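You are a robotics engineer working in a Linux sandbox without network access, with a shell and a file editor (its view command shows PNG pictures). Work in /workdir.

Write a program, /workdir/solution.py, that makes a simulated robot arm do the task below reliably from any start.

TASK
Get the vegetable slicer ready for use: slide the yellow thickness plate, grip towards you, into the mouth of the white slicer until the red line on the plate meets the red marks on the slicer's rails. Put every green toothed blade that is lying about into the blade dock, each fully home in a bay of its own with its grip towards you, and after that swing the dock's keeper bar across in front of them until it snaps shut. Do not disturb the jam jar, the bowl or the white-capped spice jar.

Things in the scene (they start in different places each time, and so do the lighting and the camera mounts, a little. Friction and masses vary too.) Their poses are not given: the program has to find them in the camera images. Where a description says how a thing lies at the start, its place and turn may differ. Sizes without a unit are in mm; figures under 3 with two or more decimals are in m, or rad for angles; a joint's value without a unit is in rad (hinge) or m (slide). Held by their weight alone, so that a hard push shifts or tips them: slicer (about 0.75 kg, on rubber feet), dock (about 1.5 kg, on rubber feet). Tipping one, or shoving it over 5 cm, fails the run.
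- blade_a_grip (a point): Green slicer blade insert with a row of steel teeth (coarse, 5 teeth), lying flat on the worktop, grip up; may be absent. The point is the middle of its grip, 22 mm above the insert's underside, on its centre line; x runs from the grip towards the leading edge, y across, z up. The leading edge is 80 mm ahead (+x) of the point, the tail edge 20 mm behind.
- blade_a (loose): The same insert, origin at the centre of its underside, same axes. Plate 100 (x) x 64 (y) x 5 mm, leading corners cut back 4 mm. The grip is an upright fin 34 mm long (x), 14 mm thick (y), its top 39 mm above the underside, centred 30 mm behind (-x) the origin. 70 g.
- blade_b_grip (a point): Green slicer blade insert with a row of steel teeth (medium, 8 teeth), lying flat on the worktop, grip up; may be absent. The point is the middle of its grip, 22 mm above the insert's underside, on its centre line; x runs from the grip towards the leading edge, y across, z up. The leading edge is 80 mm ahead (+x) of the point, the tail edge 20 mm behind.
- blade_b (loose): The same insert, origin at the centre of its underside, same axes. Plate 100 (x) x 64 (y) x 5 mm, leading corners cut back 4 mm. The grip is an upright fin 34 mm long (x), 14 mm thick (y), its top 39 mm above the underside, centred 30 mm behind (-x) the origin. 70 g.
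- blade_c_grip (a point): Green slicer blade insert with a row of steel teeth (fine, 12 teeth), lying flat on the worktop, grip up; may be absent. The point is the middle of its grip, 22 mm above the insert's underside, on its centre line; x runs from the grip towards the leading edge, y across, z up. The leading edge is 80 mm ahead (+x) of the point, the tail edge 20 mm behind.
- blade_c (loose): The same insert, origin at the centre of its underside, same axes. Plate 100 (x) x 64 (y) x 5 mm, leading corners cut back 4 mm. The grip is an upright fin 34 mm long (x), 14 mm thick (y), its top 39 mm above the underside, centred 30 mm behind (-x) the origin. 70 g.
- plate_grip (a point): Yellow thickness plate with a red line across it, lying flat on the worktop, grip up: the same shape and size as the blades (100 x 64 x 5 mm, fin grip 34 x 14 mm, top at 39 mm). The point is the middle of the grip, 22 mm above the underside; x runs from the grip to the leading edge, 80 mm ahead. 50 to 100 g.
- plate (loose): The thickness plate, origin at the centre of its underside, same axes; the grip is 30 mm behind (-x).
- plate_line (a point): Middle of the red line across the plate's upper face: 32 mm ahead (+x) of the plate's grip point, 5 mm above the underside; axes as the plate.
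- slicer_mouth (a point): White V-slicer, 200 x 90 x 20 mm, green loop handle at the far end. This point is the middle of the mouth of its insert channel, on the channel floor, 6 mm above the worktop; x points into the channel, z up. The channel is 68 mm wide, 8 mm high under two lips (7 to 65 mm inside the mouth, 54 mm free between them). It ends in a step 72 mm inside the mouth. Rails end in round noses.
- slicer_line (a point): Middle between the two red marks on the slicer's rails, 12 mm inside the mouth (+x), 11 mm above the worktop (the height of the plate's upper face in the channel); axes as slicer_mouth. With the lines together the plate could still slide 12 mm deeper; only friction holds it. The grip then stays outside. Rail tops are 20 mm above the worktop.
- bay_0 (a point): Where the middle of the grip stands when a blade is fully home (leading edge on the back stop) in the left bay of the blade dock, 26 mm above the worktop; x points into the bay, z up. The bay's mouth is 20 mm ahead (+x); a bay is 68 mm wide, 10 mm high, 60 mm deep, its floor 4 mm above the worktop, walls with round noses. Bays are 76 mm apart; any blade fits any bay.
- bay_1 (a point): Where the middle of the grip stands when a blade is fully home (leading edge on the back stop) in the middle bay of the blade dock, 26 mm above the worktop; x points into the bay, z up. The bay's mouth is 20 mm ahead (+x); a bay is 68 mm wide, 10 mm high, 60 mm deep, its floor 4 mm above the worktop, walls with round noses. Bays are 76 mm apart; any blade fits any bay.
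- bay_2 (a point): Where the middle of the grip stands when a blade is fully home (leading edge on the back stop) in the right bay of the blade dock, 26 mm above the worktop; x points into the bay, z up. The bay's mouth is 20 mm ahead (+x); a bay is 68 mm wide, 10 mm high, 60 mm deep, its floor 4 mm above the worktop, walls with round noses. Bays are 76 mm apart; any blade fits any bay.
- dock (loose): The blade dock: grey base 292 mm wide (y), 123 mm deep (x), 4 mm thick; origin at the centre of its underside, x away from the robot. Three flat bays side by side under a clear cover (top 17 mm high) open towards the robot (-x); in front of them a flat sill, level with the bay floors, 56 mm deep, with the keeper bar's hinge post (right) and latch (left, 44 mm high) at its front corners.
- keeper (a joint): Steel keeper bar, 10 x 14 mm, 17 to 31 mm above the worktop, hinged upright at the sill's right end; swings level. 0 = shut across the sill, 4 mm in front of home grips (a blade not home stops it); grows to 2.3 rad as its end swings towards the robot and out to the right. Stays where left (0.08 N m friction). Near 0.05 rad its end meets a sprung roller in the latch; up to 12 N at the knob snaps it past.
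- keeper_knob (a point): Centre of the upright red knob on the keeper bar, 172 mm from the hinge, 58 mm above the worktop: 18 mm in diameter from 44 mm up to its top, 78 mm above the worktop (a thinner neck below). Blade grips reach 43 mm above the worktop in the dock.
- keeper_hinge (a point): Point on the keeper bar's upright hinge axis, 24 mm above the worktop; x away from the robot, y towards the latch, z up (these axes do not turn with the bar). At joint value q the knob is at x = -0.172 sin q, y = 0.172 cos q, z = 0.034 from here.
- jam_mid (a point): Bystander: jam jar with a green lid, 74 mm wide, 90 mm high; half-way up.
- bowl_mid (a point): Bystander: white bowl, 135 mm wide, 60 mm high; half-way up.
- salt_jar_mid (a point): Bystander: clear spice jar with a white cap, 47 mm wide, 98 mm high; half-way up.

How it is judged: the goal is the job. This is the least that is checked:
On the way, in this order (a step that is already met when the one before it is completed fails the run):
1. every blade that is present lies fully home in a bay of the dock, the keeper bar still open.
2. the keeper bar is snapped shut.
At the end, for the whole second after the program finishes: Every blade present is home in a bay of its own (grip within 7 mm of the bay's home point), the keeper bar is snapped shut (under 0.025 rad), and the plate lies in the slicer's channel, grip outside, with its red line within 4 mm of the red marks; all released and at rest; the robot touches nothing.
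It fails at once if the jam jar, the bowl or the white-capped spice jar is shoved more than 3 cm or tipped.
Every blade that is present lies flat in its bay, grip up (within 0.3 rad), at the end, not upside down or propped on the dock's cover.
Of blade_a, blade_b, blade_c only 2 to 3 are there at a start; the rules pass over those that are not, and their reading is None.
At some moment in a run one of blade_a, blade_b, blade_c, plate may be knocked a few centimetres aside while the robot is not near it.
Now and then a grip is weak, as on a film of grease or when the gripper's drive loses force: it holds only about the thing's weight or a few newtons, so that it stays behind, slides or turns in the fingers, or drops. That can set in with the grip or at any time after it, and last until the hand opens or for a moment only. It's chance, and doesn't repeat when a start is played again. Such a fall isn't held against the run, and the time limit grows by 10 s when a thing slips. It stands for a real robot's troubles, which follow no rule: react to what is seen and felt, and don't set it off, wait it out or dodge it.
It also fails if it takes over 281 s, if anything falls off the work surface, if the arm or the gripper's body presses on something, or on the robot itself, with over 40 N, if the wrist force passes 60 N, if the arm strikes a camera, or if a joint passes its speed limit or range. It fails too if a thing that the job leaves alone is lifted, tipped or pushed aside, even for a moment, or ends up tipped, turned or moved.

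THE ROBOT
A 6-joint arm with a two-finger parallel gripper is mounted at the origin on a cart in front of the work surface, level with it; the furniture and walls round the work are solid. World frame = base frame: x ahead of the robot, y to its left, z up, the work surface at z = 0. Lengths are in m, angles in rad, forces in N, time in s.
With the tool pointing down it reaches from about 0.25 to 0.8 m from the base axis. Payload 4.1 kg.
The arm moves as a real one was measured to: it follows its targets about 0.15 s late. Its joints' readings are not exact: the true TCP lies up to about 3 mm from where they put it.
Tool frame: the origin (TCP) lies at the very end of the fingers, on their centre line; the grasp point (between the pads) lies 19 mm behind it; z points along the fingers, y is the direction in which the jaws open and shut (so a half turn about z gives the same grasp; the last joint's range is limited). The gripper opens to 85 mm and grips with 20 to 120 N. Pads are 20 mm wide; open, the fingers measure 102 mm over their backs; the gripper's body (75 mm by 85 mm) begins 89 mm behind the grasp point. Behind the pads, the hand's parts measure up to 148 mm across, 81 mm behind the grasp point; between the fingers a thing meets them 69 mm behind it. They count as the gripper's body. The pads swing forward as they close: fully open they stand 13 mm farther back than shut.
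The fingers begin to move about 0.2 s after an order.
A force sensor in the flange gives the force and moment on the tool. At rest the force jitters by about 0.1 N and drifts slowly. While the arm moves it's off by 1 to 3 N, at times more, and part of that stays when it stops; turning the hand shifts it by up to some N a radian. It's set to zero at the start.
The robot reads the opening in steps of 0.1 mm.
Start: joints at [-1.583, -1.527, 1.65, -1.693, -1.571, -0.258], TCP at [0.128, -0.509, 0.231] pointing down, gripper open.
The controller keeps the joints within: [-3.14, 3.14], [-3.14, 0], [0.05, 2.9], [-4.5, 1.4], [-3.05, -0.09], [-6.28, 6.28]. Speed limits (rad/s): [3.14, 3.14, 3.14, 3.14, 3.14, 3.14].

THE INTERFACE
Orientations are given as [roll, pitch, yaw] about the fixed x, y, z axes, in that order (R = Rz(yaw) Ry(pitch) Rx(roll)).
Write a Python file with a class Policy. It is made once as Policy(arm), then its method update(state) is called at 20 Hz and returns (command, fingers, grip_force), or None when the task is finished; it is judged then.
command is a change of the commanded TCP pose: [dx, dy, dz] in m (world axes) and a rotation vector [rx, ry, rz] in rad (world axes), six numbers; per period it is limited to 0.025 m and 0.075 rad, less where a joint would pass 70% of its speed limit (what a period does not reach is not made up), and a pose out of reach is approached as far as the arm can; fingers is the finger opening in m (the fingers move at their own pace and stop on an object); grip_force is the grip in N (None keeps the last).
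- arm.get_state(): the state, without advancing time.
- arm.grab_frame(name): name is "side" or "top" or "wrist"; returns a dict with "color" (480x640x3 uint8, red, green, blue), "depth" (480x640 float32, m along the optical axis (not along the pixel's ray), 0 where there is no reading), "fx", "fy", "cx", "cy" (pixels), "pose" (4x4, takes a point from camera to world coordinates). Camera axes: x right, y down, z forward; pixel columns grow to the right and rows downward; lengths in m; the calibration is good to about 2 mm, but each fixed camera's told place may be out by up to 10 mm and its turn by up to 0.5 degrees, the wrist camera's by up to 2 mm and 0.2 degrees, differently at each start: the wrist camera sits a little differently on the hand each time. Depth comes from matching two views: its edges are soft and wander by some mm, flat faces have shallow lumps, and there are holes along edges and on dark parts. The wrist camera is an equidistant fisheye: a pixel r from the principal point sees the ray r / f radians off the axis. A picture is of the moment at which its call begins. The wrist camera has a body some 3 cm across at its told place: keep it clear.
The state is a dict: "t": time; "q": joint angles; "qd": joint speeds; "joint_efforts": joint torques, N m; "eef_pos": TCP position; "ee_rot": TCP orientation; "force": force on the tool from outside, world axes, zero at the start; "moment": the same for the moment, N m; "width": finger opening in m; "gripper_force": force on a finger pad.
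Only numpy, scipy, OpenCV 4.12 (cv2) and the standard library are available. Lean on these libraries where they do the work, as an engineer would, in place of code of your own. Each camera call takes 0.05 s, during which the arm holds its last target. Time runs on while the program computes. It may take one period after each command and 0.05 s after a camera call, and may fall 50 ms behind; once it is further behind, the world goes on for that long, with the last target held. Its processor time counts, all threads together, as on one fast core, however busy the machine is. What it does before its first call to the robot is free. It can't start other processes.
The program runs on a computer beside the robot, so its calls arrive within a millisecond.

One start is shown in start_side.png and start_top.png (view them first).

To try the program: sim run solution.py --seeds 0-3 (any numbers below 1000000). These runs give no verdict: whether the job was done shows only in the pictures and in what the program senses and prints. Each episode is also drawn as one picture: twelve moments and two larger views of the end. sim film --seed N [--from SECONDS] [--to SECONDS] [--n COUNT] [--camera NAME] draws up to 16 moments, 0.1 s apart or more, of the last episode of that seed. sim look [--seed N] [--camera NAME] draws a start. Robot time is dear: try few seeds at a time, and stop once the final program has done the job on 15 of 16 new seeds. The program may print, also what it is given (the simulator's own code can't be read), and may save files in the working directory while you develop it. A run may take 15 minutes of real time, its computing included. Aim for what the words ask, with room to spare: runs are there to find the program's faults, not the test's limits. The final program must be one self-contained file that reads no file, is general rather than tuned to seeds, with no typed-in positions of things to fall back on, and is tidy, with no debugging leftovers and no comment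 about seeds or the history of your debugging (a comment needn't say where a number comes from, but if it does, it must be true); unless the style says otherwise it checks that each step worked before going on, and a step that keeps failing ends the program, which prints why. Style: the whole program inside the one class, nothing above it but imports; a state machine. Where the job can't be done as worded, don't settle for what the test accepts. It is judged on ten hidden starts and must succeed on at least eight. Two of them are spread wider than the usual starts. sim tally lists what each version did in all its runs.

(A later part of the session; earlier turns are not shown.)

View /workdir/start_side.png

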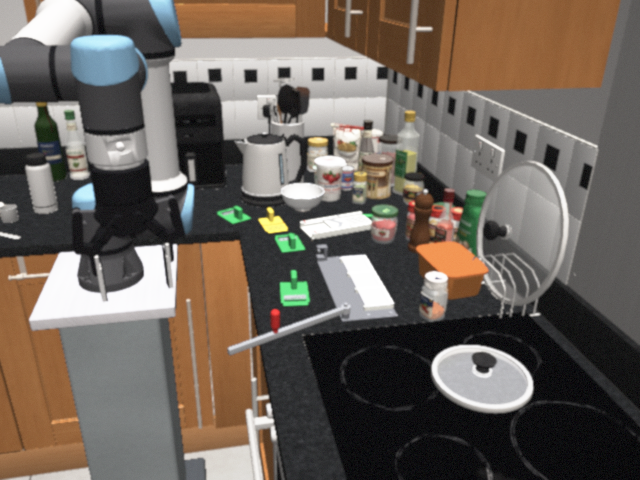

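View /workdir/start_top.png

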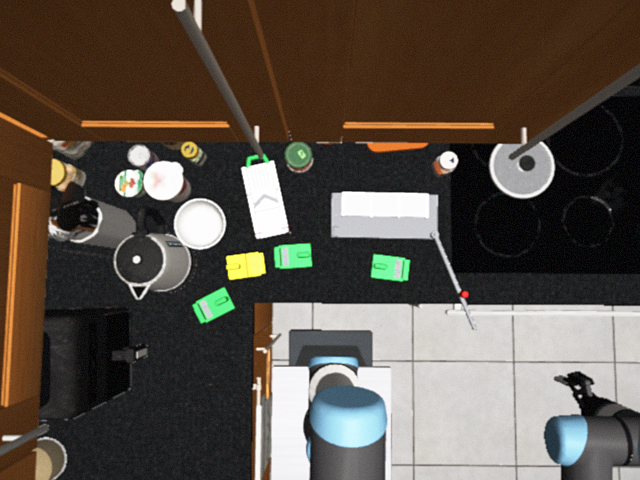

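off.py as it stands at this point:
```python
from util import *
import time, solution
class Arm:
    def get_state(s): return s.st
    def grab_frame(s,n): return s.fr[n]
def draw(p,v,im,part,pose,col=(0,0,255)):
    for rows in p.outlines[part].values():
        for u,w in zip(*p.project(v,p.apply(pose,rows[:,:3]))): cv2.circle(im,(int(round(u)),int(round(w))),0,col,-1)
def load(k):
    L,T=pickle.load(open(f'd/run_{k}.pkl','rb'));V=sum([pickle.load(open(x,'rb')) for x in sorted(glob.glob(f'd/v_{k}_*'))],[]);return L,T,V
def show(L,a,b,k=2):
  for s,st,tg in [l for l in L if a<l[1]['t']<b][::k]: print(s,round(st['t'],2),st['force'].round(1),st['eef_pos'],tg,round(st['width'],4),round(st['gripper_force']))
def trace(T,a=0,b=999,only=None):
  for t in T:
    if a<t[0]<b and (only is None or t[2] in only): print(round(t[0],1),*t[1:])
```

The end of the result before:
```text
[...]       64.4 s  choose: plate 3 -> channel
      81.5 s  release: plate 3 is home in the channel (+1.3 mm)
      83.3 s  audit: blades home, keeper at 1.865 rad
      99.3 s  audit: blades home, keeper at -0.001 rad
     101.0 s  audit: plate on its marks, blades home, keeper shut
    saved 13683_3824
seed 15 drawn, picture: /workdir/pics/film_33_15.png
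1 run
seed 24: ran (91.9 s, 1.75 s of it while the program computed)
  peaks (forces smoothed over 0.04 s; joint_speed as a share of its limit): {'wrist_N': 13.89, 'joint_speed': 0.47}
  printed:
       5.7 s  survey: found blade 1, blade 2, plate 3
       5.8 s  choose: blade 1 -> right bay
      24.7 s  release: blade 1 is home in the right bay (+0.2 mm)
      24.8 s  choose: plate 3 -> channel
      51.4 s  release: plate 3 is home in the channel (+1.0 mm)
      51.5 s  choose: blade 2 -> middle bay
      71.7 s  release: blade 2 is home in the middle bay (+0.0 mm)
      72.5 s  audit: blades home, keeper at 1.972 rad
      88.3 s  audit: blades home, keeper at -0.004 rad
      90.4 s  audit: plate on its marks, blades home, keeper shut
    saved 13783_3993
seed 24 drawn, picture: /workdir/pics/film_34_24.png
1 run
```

```bash
cd /workdir; python3 -c "
from off import *
L,T,V=load('13783_3993');trace(T,25,52);show(L,38,50,6);show(L,82,86,3)
ims=[v[3]['color'][...,::-1] for v in V if 33<v[2]['t']<52][-6:]
L,T,V=load('13683_3824');trace(T,45,70);show(L,48,55,6);show(L,93,97,3)
ims+=[v[3]['color'][...,::-1] for v in V if 47<v[2]['t']<58 and v[1]=='wrist'][:6]
print(len(ims));ims+=[ims[0]*0]*3
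cv2.imwrite('pics/a.png',np.vstack([np.hstack(ims[3*r:3*r+3]) for r in range(4)]))"
```

View /workdir/pics/a.png

```text
31.2 pick grasp True [-0.0003  0.0005 -0.0114 -0.0011  0.0003  0.0003] [-0.2234 -0.362  -0.006  -0.0005  0.0013 -2.1151]
31.2 carry height 0.014 0.45777488908693614 1
32.1 carry grasp True [-0.0003  0.0005 -0.0114  0.001   0.0007  0.0007] [-0.2234 -0.362   0.0079  0.0013  0.0018 -2.1147]
36.2 align grasp True [-0.0002  0.0004 -0.0116  0.0014 -0.0001  0.0019] [-0.0761 -0.036   0.0062  0.0005  0.0014  0.2008]
36.2 align slicer True [0.6078 0.2605 0.     0.     0.     0.1295]
38.2 align grasp True [-0.0003  0.0005 -0.0115  0.0007 -0.0005  0.0008] [-0.0741 -0.0202  0.0013 -0.0007 -0.      0.1989]
38.2 align slicer True [0.6079 0.2606 0.     0.     0.     0.1301]
43.4 slide slicer True [0.608  0.2604 0.     0.     0.     0.13  ]
43.4 slide grasp True [-0.0005  0.0005 -0.0115  0.0023  0.0019  0.001 ] [-0.0444 -0.0139  0.0012  0.0016  0.0025  0.2002]
49.0 slide slicer True [0.6083 0.2597 0.     0.     0.     0.129 ]
49.0 slide grasp True [-0.0004  0.0005 -0.0115 -0.001  -0.0007  0.0008] [ 0.0007  0.0007  0.0011 -0.0033 -0.0022  0.0008]
51.4 release slicer True [0.6083 0.2597 0.     0.     0.     0.1294]
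51.4 release inspect [('plate 3', 'channel', array([ 0.001 ,  0.0008,  0.0003,  0.0019, -0.0021,  0.0029]))]
align 38.05 [ 1.6 -2.9 -0.2] [0.5175 0.2273 0.0207] [ 0.5175  0.2282  0.0205 -0.0048 -0.0004  0.3276] 0.0107 60
slide 38.4 [ 1.8 -2.6 -0.3] [0.5175 0.2281 0.0204] [ 0.5185  0.2285  0.0205 -0.0041 -0.0002  0.3293] 0.0107 60
slide 38.75 [ 1.4 -2.4 -0.2] [0.5193 0.2287 0.0204] [ 0.5207  0.2292  0.0205 -0.0041 -0.0002  0.3293] 0.0107 60
slide 39.1 [ 1.4 -2.  -0.4] [0.5214 0.2295 0.0204] [ 0.5228  0.2299  0.0205 -0.0041 -0.0002  0.3293] 0.0107 60
slide 39.5 [ 1.3 -2.2 -0.2] [0.5239 0.2303 0.0204] [ 0.525   0.2307  0.0205 -0.0041 -0.0002  0.3293] 0.0107 60
slide 39.85 [ 1.3 -2.3 -0.1] [0.5259 0.231  0.0204] [ 0.5272  0.2314  0.0205 -0.0041 -0.0002  0.3293] 0.0107 60
slide 40.2 [ 1.6 -2.5 -0.7] [0.528  0.2317 0.0204] [ 0.5293  0.2322  0.0205 -0.0041 -0.0002  0.3293] 0.0107 60
slide 40.55 [ 1.3 -2.1 -0.5] [0.5301 0.2324 0.0204] [ 0.5315  0.2329  0.0205 -0.0041 -0.0002  0.3293] 0.0107 60
slide 40.9 [ 1.5 -2.3 -1. ] [0.5323 0.2332 0.0204] [ 0.5337  0.2337  0.0205 -0.0041 -0.0002  0.3293] 0.0107 60
slide 41.3 [ 1.6 -2.3 -0.8] [0.5347 0.234  0.0204] [ 0.5358  0.2344  0.0205 -0.0041 -0.0002  0.3293] 0.0107 60
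slide 41.65 [ 1.6 -2.6 -0.6] [0.5367 0.2347 0.0204] [ 0.538   0.2351  0.0205 -0.0041 -0.0002  0.3293] 0.0107 60
slide 42.0 [ 1.1 -2.2 -0.9] [0.5388 0.2354 0.0204] [ 0.5402  0.2359  0.0205 -0.0041 -0.0002  0.3293] 0.0107 60
slide 42.35 [ 1.3 -2.1 -0.5] [0.5409 0.2361 0.0204] [ 0.5423  0.2366  0.0205 -0.0041 -0.0002  0.3293] 0.0107 60
slide 42.7 [ 1.4 -2.2 -0.5] [0.5431 0.2369 0.0204] [ 0.5445  0.2374  0.0205 -0.0041 -0.0002  0.3293] 0.0107 60
slide 43.1 [ 1.9 -2.2 -1. ] [0.5455 0.2377 0.0204] [ 0.5467  0.2381  0.0205 -0.0041 -0.0002  0.3293] 0.0107 60
slide 43.45 [ 1.3 -2.7 -1. ] [0.5466 0.2381 0.0204] [ 0.5478  0.2384  0.0206 -0.0056 -0.0026  0.329 ] 0.0107 60
slide 43.8 [ 1.7 -2.6 -0.6] [0.5489 0.2388 0.0205] [ 0.5507  0.2393  0.0206 -0.0056 -0.0026  0.329 ] 0.0107 60
slide 44.15 [ 1.5 -2.3 -0.7] [0.5517 0.2397 0.0205] [ 0.5536  0.2403  0.0206 -0.0056 -0.0026  0.329 ] 0.0107 60
slide 44.5 [ 1.1 -2.2 -0.6] [0.5546 0.2406 0.0205] [ 0.5565  0.2411  0.0206 -0.0056 -0.0026  0.329 ] 0.0107 60
slide 44.9 [ 1.2 -2.  -0.4] [0.5577 0.2422 0.0205] [ 0.5591  0.2434  0.0206 -0.0056 -0.0027  0.3004] 0.0107 60
slide 45.25 [ 1.2 -2.2 -0.4] [0.5603 0.2444 0.0205] [ 0.5618  0.2457  0.0206 -0.0056 -0.0028  0.2708] 0.0107 60
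slide 45.6 [ 1.2 -2.6 -0.7] [0.5629 0.2464 0.0205] [ 0.5646  0.2473  0.0206 -0.0056 -0.0028  0.2511] 0.0107 60
slide 45.95 [ 1.  -2.5 -0.4] [0.5656 0.2479 0.0205] [ 0.5674  0.2489  0.0206 -0.0055 -0.0029  0.232 ] 0.0107 60
slide 46.3 [ 1.2 -2.3 -0.7] [0.5683 0.2495 0.0205] [ 0.5702  0.2503  0.0206 -0.0055 -0.0029  0.217 ] 0.0107 60
slide 46.7 [ 1.3 -2.2 -0.7] [0.5715 0.2508 0.0205] [ 0.573   0.2514  0.0206 -0.0055 -0.003   0.2048] 0.0107 60
slide 47.05 [ 1.1 -2.2 -0.9] [0.5742 0.2519 0.0205] [ 0.5759  0.2525  0.0206 -0.0055 -0.003   0.1927] 0.0107 60
slide 47.4 [ 0.9 -2.2 -0.8] [0.577  0.2529 0.0205] [ 0.5787  0.2536  0.0206 -0.0055 -0.003   0.1806] 0.0107 60
slide 47.75 [ 1.  -1.9 -0.9] [0.5797 0.254  0.0205] [ 0.5815  0.2547  0.0206 -0.0055 -0.0031  0.1661] 0.0107 60
slide 48.1 [ 0.8 -2.3 -0.9] [0.5825 0.2551 0.0205] [ 0.5844  0.2559  0.0206 -0.0055 -0.0031  0.1512] 0.0107 60
slide 48.5 [ 1.3 -2.1 -0.7] [0.5857 0.2564 0.0205] [ 0.5872  0.257   0.0206 -0.0054 -0.0032  0.1364] 0.0107 60
slide 48.85 [ 0.7 -2.2 -1.1] [0.5884 0.2574 0.0205] [ 0.5896  0.2576  0.0206 -0.0054 -0.0032  0.129 ] 0.0107 60
slide 49.2 [ 0.5 -2.2 -0.7] [0.5896 0.2576 0.0205] [ 0.5896  0.2576  0.02   -0.0054 -0.0032  0.129 ] 0.0107 60
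release 49.5 [ 0.7 -2.4  2.5] [0.5897 0.2576 0.0197] [ 0.5896  0.2576  0.0193 -0.0054 -0.0032  0.129 ] 0.0107 60
release 49.8 [ 1.3 -2.2 -0.1] [0.5896 0.2576 0.0193] [ 0.5896  0.2576  0.0193 -0.0054 -0.0032  0.129 ] 0.0259 0
shut_keeper 82.02 [-1.  -0.   0.3] [ 0.5007 -0.0899  0.0555] [ 0.5017 -0.0897  0.0551 -0.0032 -0.0022 -1.4938] -0.0 0
shut_keeper 82.17 [-1.1  0.1  0.5] [ 0.5015 -0.0898  0.0552] [ 0.5025 -0.0896  0.0548 -0.0032 -0.0022 -1.4983] -0.0 0
shut_keeper 82.32 [-0.8  0.4  0.7] [ 0.5022 -0.0897  0.0549] [ 0.5032 -0.0895  0.0545 -0.0032 -0.0022 -1.5028] -0.0 0
shut_keeper 82.47 [-0.8  0.4  0.9] [ 0.503  -0.0895  0.0546] [ 0.504  -0.0894  0.0542 -0.0032 -0.0022 -1.5073] -0.0 0
shut_keeper 82.62 [-0.8  0.6  0.5] [ 0.5038 -0.0894  0.0543] [ 0.5048 -0.0892  0.0539 -0.0032 -0.0022 -1.5118] -0.0 0
shut_keeper 82.77 [-1.2  0.5  0.2] [ 0.5045 -0.0893  0.054 ] [ 0.5055 -0.0891  0.0536 -0.0032 -0.0022 -1.5163] -0.0 0
shut_keeper 82.92 [-1.1  1.   0.7] [ 0.5053 -0.0892  0.0537] [ 0.5063 -0.089   0.0533 -0.0032 -0.0022 -1.5208] -0.0 0
shut_keeper 83.07 [-0.8  0.7  0.4] [ 0.5061 -0.089   0.0534] [ 0.5071 -0.0889  0.053  -0.0032 -0.0023 -1.5253] -0.0 0
shut_keeper 83.22 [-1.   0.3  0.4] [ 0.5068 -0.0889  0.0531] [ 0.5079 -0.0888  0.0527 -0.0031 -0.0023 -1.5298] -0.0 0
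shut_keeper 83.37 [-1.4  0.6  0.9] [ 0.5076 -0.0888  0.0527] [ 0.5086 -0.0887  0.0524 -0.0031 -0.0023 -1.5343] -0.0 1
shut_keeper 83.52 [-5.3  1.1  5.2] [ 0.5082 -0.0888  0.0525] [ 0.5094 -0.0886  0.0521 -0.0031 -0.0023 -1.5388] -0.0 2
shut_keeper 83.67 [-8.6  1.4  8.3] [ 0.5088 -0.0887  0.0523] [ 0.5102 -0.0885  0.0518 -0.0031 -0.0023 -1.5433] -0.0 4
shut_keeper 83.82 [-8.8  1.3  8.9] [ 0.5096 -0.0886  0.052 ] [ 0.5109 -0.0884  0.0515 -0.0031 -0.0023 -1.5478] -0.0 4
shut_keeper 83.97 [-7.6  0.7  7.8] [ 0.5104 -0.0885  0.0517] [ 0.5117 -0.0883  0.0511 -0.0031 -0.0023 -1.5523] -0.0 4
shut_keeper 84.12 [-7.2  0.6  6.9] [ 0.5112 -0.0884  0.0514] [ 0.5125 -0.0882  0.0508 -0.0031 -0.0024 -1.5568] -0.0 3
shut_keeper 84.27 [-5.2 -0.1  4.5] [ 0.512  -0.0883  0.0511] [ 0.5132 -0.0881  0.0505 -0.0031 -0.0024 -1.5613] -0.0 2
shut_keeper 84.42 [-3.8  0.2  3.8] [ 0.5129 -0.0883  0.0507] [ 0.514  -0.088   0.0502 -0.0031 -0.0024 -1.5658] -0.0 2
shut_keeper 84.57 [-2.5  0.4  2.4] [ 0.5137 -0.0881  0.0504] [ 0.5148 -0.0879  0.0499 -0.0031 -0.0024 -1.5703] -0.0 1
shut_keeper 84.72 [-1.3  0.7  1.2] [ 0.5145 -0.088   0.0501] [ 0.5156 -0.0879  0.0496 -0.003  -0.0024 -1.5748] -0.0 1
shut_keeper 84.87 [-1.   0.9  0.2] [ 0.5153 -0.0879  0.0497] [ 0.5163 -0.0878  0.0493 -0.003  -0.0024 -1.5793] -0.0 0
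shut_keeper 85.02 [-5.2  1.2  5.4] [ 0.5159 -0.0879  0.0495] [ 0.5171 -0.0877  0.049  -0.003  -0.0024 -1.5838] -0.0 3
shut_keeper 85.17 [-9.9  2.3 10.2] [ 0.5163 -0.0879  0.0493] [ 0.5136 -0.0882  0.049  -0.0031 -0.0024 -1.563 ] -0.0 5
shut_keeper 85.32 [0.2 0.6 0.3] [ 0.5143 -0.0881  0.0491] [ 0.507  -0.089   0.0491 -0.0032 -0.0023 -1.5245] -0.0 0
shut_keeper 85.47 [0.5 0.2 0.1] [ 0.5088 -0.0888  0.049 ] [ 0.5034 -0.0895  0.0491 -0.0032 -0.0022 -1.5038] 0.0 0
audit 85.62 [ 0.4  0.5 -1. ] [ 0.5045 -0.0893  0.0494] [ 0.5034 -0.0895  0.0623 -0.0024 -0.0016 -1.5038] 0.0 0
audit 85.77 [-0.   0.8 -1.5] [ 0.5034 -0.0894  0.0587] [ 0.5034 -0.0895  0.0868 -0.0008 -0.0006 -1.5038] 0.0 0
audit 85.92 [-1.6  1.7 -0.3] [ 0.5036 -0.0895  0.0798] [ 0.5034 -0.0895  0.1     0.      0.     -1.5038] 0.0 0
50.6 pick grasp True [ 0.0089  0.0009 -0.0126  0.0063 -0.3499 -0.0026] None
50.6 carry height 0.014 1.3779475982420208 0
51.5 carry grasp True [ 0.009   0.0009 -0.0126  0.0054 -0.3507 -0.0028] None
59.9 pick grasp True [ 0.009   0.0008 -0.0126  0.0069 -0.35   -0.0034] None
59.9 carry height 0.014 0.4669529994111929 0
60.7 carry grasp True [ 0.009   0.0008 -0.0126  0.0033 -0.3499 -0.0015] None
68.5 pick grasp True [-0.0001  0.0007 -0.0114  0.      0.0022 -0.0028] [-0.1682  0.1255 -0.0059  0.001   0.0016 -1.3279]
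68.5 carry height 0.014 0.21025941195298384 0
69.3 carry grasp True [-0.0001  0.0007 -0.0114  0.      0.0024 -0.0012] [-0.1682  0.1255  0.0078  0.0007  0.0017 -1.3263]
pick 48.05 [-0.5 -0.5  0.6] [0.3677 0.3506 0.0642] [ 0.3676  0.3515  0.062   0.0002  0.3517 -1.1461] 0.0259 0
pick 48.35 [-0.2  0.1  1.2] [0.3676 0.3514 0.062 ] [ 0.3676  0.3515  0.062   0.0002  0.3517 -1.1461] 0.0259 0
pick 48.7 [-0.6 -0.2  1.1] [0.3676 0.3515 0.0607] [ 0.3676  0.3513  0.0559 -0.0001  0.3518 -1.1462] 0.0259 0
pick 49.0 [-0.5  0.2  1.1] [0.3677 0.3513 0.0513] [ 0.3677  0.351   0.0421 -0.0009  0.3518 -1.1466] 0.0259 0
pick 49.3 [ 0.  -0.7  1. ] [0.3678 0.3509 0.0367] [ 0.3678  0.3507  0.0272 -0.0017  0.3519 -1.1469] 0.0259 0
pick 49.6 [-0.9 -0.2  0.8] [0.3678 0.3506 0.0232] [ 0.3679  0.3505  0.0179 -0.0023  0.352  -1.1472] 0.0259 0
pick 49.9 [-0.5 -0.1  1.3] [0.3678 0.3505 0.0174] [ 0.3679  0.3505  0.0171 -0.0023  0.352  -1.1472] 0.0259 0
pick 50.2 [-0.5  0.2  1.6] [0.3679 0.3505 0.0171] [ 0.3679  0.3505  0.0171 -0.0023  0.352  -1.1472] 0.0259 0
pick 50.5 [-0.8 -0.8  6.1] [0.3681 0.3506 0.0174] [ 0.3679  0.3505  0.0171 -0.0023  0.352  -1.1472] 0.0103 61
carry 50.85 [-0.2 -0.3 -0.2] [0.3678 0.3505 0.0184] [ 0.368   0.3506  0.0254 -0.0018  0.352  -1.147 ] 0.0103 61
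carry 51.2 [-0.4 -0.2 -0.2] [0.368  0.3506 0.0292] [ 0.3681  0.3506  0.0314 -0.0014  0.3521 -1.1469] 0.0103 61
carry 51.5 [-0.3 -0.  -0.2] [0.3681 0.3506 0.0313] [ 0.3681  0.3493  0.0314 -0.0014  0.3521 -1.1463] 0.0103 61
carry 51.9 [-0.2  1.4  0.2] [0.369  0.334  0.0313] [ 0.3708  0.3044  0.0313 -0.0015  0.3519 -1.138 ] 0.0103 61
carry 52.25 [-0.9 -0.8  0. ] [0.3733 0.3062 0.0313] [ 0.3757  0.3299  0.0314 -0.0017  0.3518 -1.1709] 0.0103 61
set_down 52.6 [-0.6  0.   0.1] [0.3765 0.3304 0.0314] [ 0.3768  0.331   0.0314 -0.0016  0.3517 -1.1441] 0.0103 61
set_down 52.9 [-0.3 -0.4  0.4] [0.3767 0.331  0.031 ] [ 0.3768  0.331   0.0291 -0.0016  0.3517 -1.1441] 0.0103 61
set_down 53.2 [-0.7  0.1  0.6] [0.3767 0.331  0.0278] [ 0.3768  0.331   0.0256 -0.0016  0.3517 -1.1441] 0.0103 61
set_down 53.5 [-0.7  0.   0.1] [0.3767 0.331  0.0243] [ 0.3768  0.331   0.0221 -0.0016  0.3517 -1.1441] 0.0103 61
set_down 53.8 [-0.4 -0.2  0.5] [0.3767 0.331  0.0208] [ 0.3768  0.331   0.0186 -0.0016  0.3517 -1.1441] 0.0103 61
release 54.1 [-0.6 -0.2  0.6] [0.3767 0.331  0.0177] [ 0.3768  0.331   0.0175 -0.0016  0.3517 -1.1441] 0.0103 61
release 54.4 [-0.5 -0.2  1.4] [0.3768 0.331  0.0175] [ 0.3768  0.331   0.0175 -0.0016  0.3517 -1.1441] 0.0259 0
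release 54.7 [ 0.1 -1.   0. ] [0.3766 0.3309 0.019 ] [ 0.3768  0.331   0.0389 -0.0012  0.2605 -1.1441] 0.0259 0
shut_keeper 93.01 [-0.4 -0.1  0.9] [ 0.5221 -0.0504  0.0555] [ 0.5231 -0.0503  0.0551 -0.007  -0.0033 -1.5776] -0.0 0
shut_keeper 93.16 [-0.7  0.1  0.7] [ 0.5228 -0.0503  0.0552] [ 0.5239 -0.0502  0.0548 -0.007  -0.0033 -1.5821] -0.0 0
shut_keeper 93.31 [-0.8 -0.1  0.9] [ 0.5236 -0.0502  0.0549] [ 0.5246 -0.0501  0.0545 -0.007  -0.0033 -1.5866] -0.0 0
shut_keeper 93.46 [-0.7  0.2  0.6] [ 0.5244 -0.0502  0.0546] [ 0.5254 -0.0501  0.0542 -0.007  -0.0034 -1.5911] -0.0 0
shut_keeper 93.61 [-0.3 -0.3  0.7] [ 0.5252 -0.0501  0.0543] [ 0.5262 -0.05    0.0539 -0.007  -0.0034 -1.5956] -0.0 0
shut_keeper 93.76 [-0.5 -0.1  1. ] [ 0.5259 -0.05    0.054 ] [ 0.5269 -0.05    0.0536 -0.007  -0.0034 -1.6001] -0.0 0
shut_keeper 93.91 [-0.3  0.1  0.8] [ 0.5267 -0.05    0.0537] [ 0.5277 -0.0499  0.0533 -0.0069 -0.0035 -1.6046] -0.0 0
shut_keeper 94.06 [-0.2 -0.2  1. ] [ 0.5275 -0.0499  0.0534] [ 0.5285 -0.0499  0.053  -0.0069 -0.0035 -1.6091] -0.0 0
shut_keeper 94.21 [-0.7 -0.2  1. ] [ 0.5283 -0.0499  0.0531] [ 0.5293 -0.0498  0.0527 -0.0069 -0.0035 -1.6136] -0.0 0
shut_keeper 94.36 [-4.2  0.2  5.3] [ 0.5289 -0.0499  0.0528] [ 0.53   -0.0498  0.0524 -0.0069 -0.0036 -1.6181] -0.0 2
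shut_keeper 94.51 [-8.1  0.9  9.2] [ 0.5295 -0.0498  0.0526] [ 0.5308 -0.0498  0.0521 -0.0069 -0.0036 -1.6226] -0.0 4
shut_keeper 94.66 [-8.4  0.5  9.8] [ 0.5303 -0.0498  0.0524] [ 0.5316 -0.0497  0.0517 -0.0069 -0.0036 -1.6271] -0.0 4
shut_keeper 94.81 [-7.4  0.6  9.6] [ 0.5311 -0.0498  0.0521] [ 0.5324 -0.0497  0.0514 -0.0068 -0.0036 -1.6316] -0.0 4
shut_keeper 94.96 [-6.6  0.3  8. ] [ 0.5319 -0.0497  0.0518] [ 0.5331 -0.0497  0.0511 -0.0068 -0.0037 -1.6361] -0.0 3
shut_keeper 95.11 [-5.2  0.4  6.8] [ 0.5327 -0.0497  0.0514] [ 0.5339 -0.0496  0.0508 -0.0068 -0.0037 -1.6406] -0.0 3
shut_keeper 95.26 [-4.  -0.1  5.2] [ 0.5336 -0.0497  0.0511] [ 0.5347 -0.0496  0.0505 -0.0068 -0.0037 -1.6451] -0.0 2
shut_keeper 95.41 [-2.7 -0.5  4. ] [ 0.5344 -0.0497  0.0507] [ 0.5355 -0.0496  0.0502 -0.0068 -0.0038 -1.6496] -0.0 1
shut_keeper 95.56 [-1.1  0.   2. ] [ 0.5352 -0.0496  0.0504] [ 0.5362 -0.0496  0.0499 -0.0068 -0.0038 -1.6541] -0.0 1
shut_keeper 95.71 [-0.6 -0.6  1.2] [ 0.536  -0.0496  0.05  ] [ 0.537  -0.0496  0.0496 -0.0067 -0.0038 -1.6586] -0.0 0
shut_keeper 95.86 [-3.8  0.3  4.3] [ 0.5367 -0.0496  0.0497] [ 0.5378 -0.0496  0.0493 -0.0067 -0.0039 -1.6631] -0.0 2
shut_keeper 96.01 [-9.4  0.7 10. ] [ 0.5372 -0.0496  0.0495] [ 0.5363 -0.0497  0.0492 -0.0068 -0.0038 -1.6545] -0.0 5
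shut_keeper 96.16 [-1.4  0.4  2.1] [ 0.5365 -0.0497  0.0495] [ 0.53   -0.0499  0.0493 -0.0069 -0.0035 -1.6179] -0.0 1
shut_keeper 96.31 [0.9 0.1 0.1] [ 0.5317 -0.0499  0.0492] [ 0.5247 -0.0502  0.0493 -0.007  -0.0033 -1.5873] 0.0 0
audit 96.46 [ 0.2 -0.4  0.2] [ 0.5264 -0.0501  0.0493] [ 0.5242 -0.0502  0.0557 -0.0061 -0.0029 -1.5846] 0.0 0
audit 96.61 [ 0.  -0.3 -1. ] [ 0.5244 -0.0501  0.054 ] [ 0.5242 -0.0502  0.0789 -0.0029 -0.0014 -1.5846] 0.0 0
audit 96.76 [ 0.6 -0.4  0.5] [ 0.5243 -0.0502  0.0724] [ 0.5242 -0.0502  0.0983 -0.0002 -0.0001 -1.5846] 0.0 0
audit 96.91 [-0.6  0.4  0.4] [ 0.5246 -0.0503  0.0922] [ 0.5241 -0.0505  0.1    -0.      0.     -1.5737] 0.0 0
12
```

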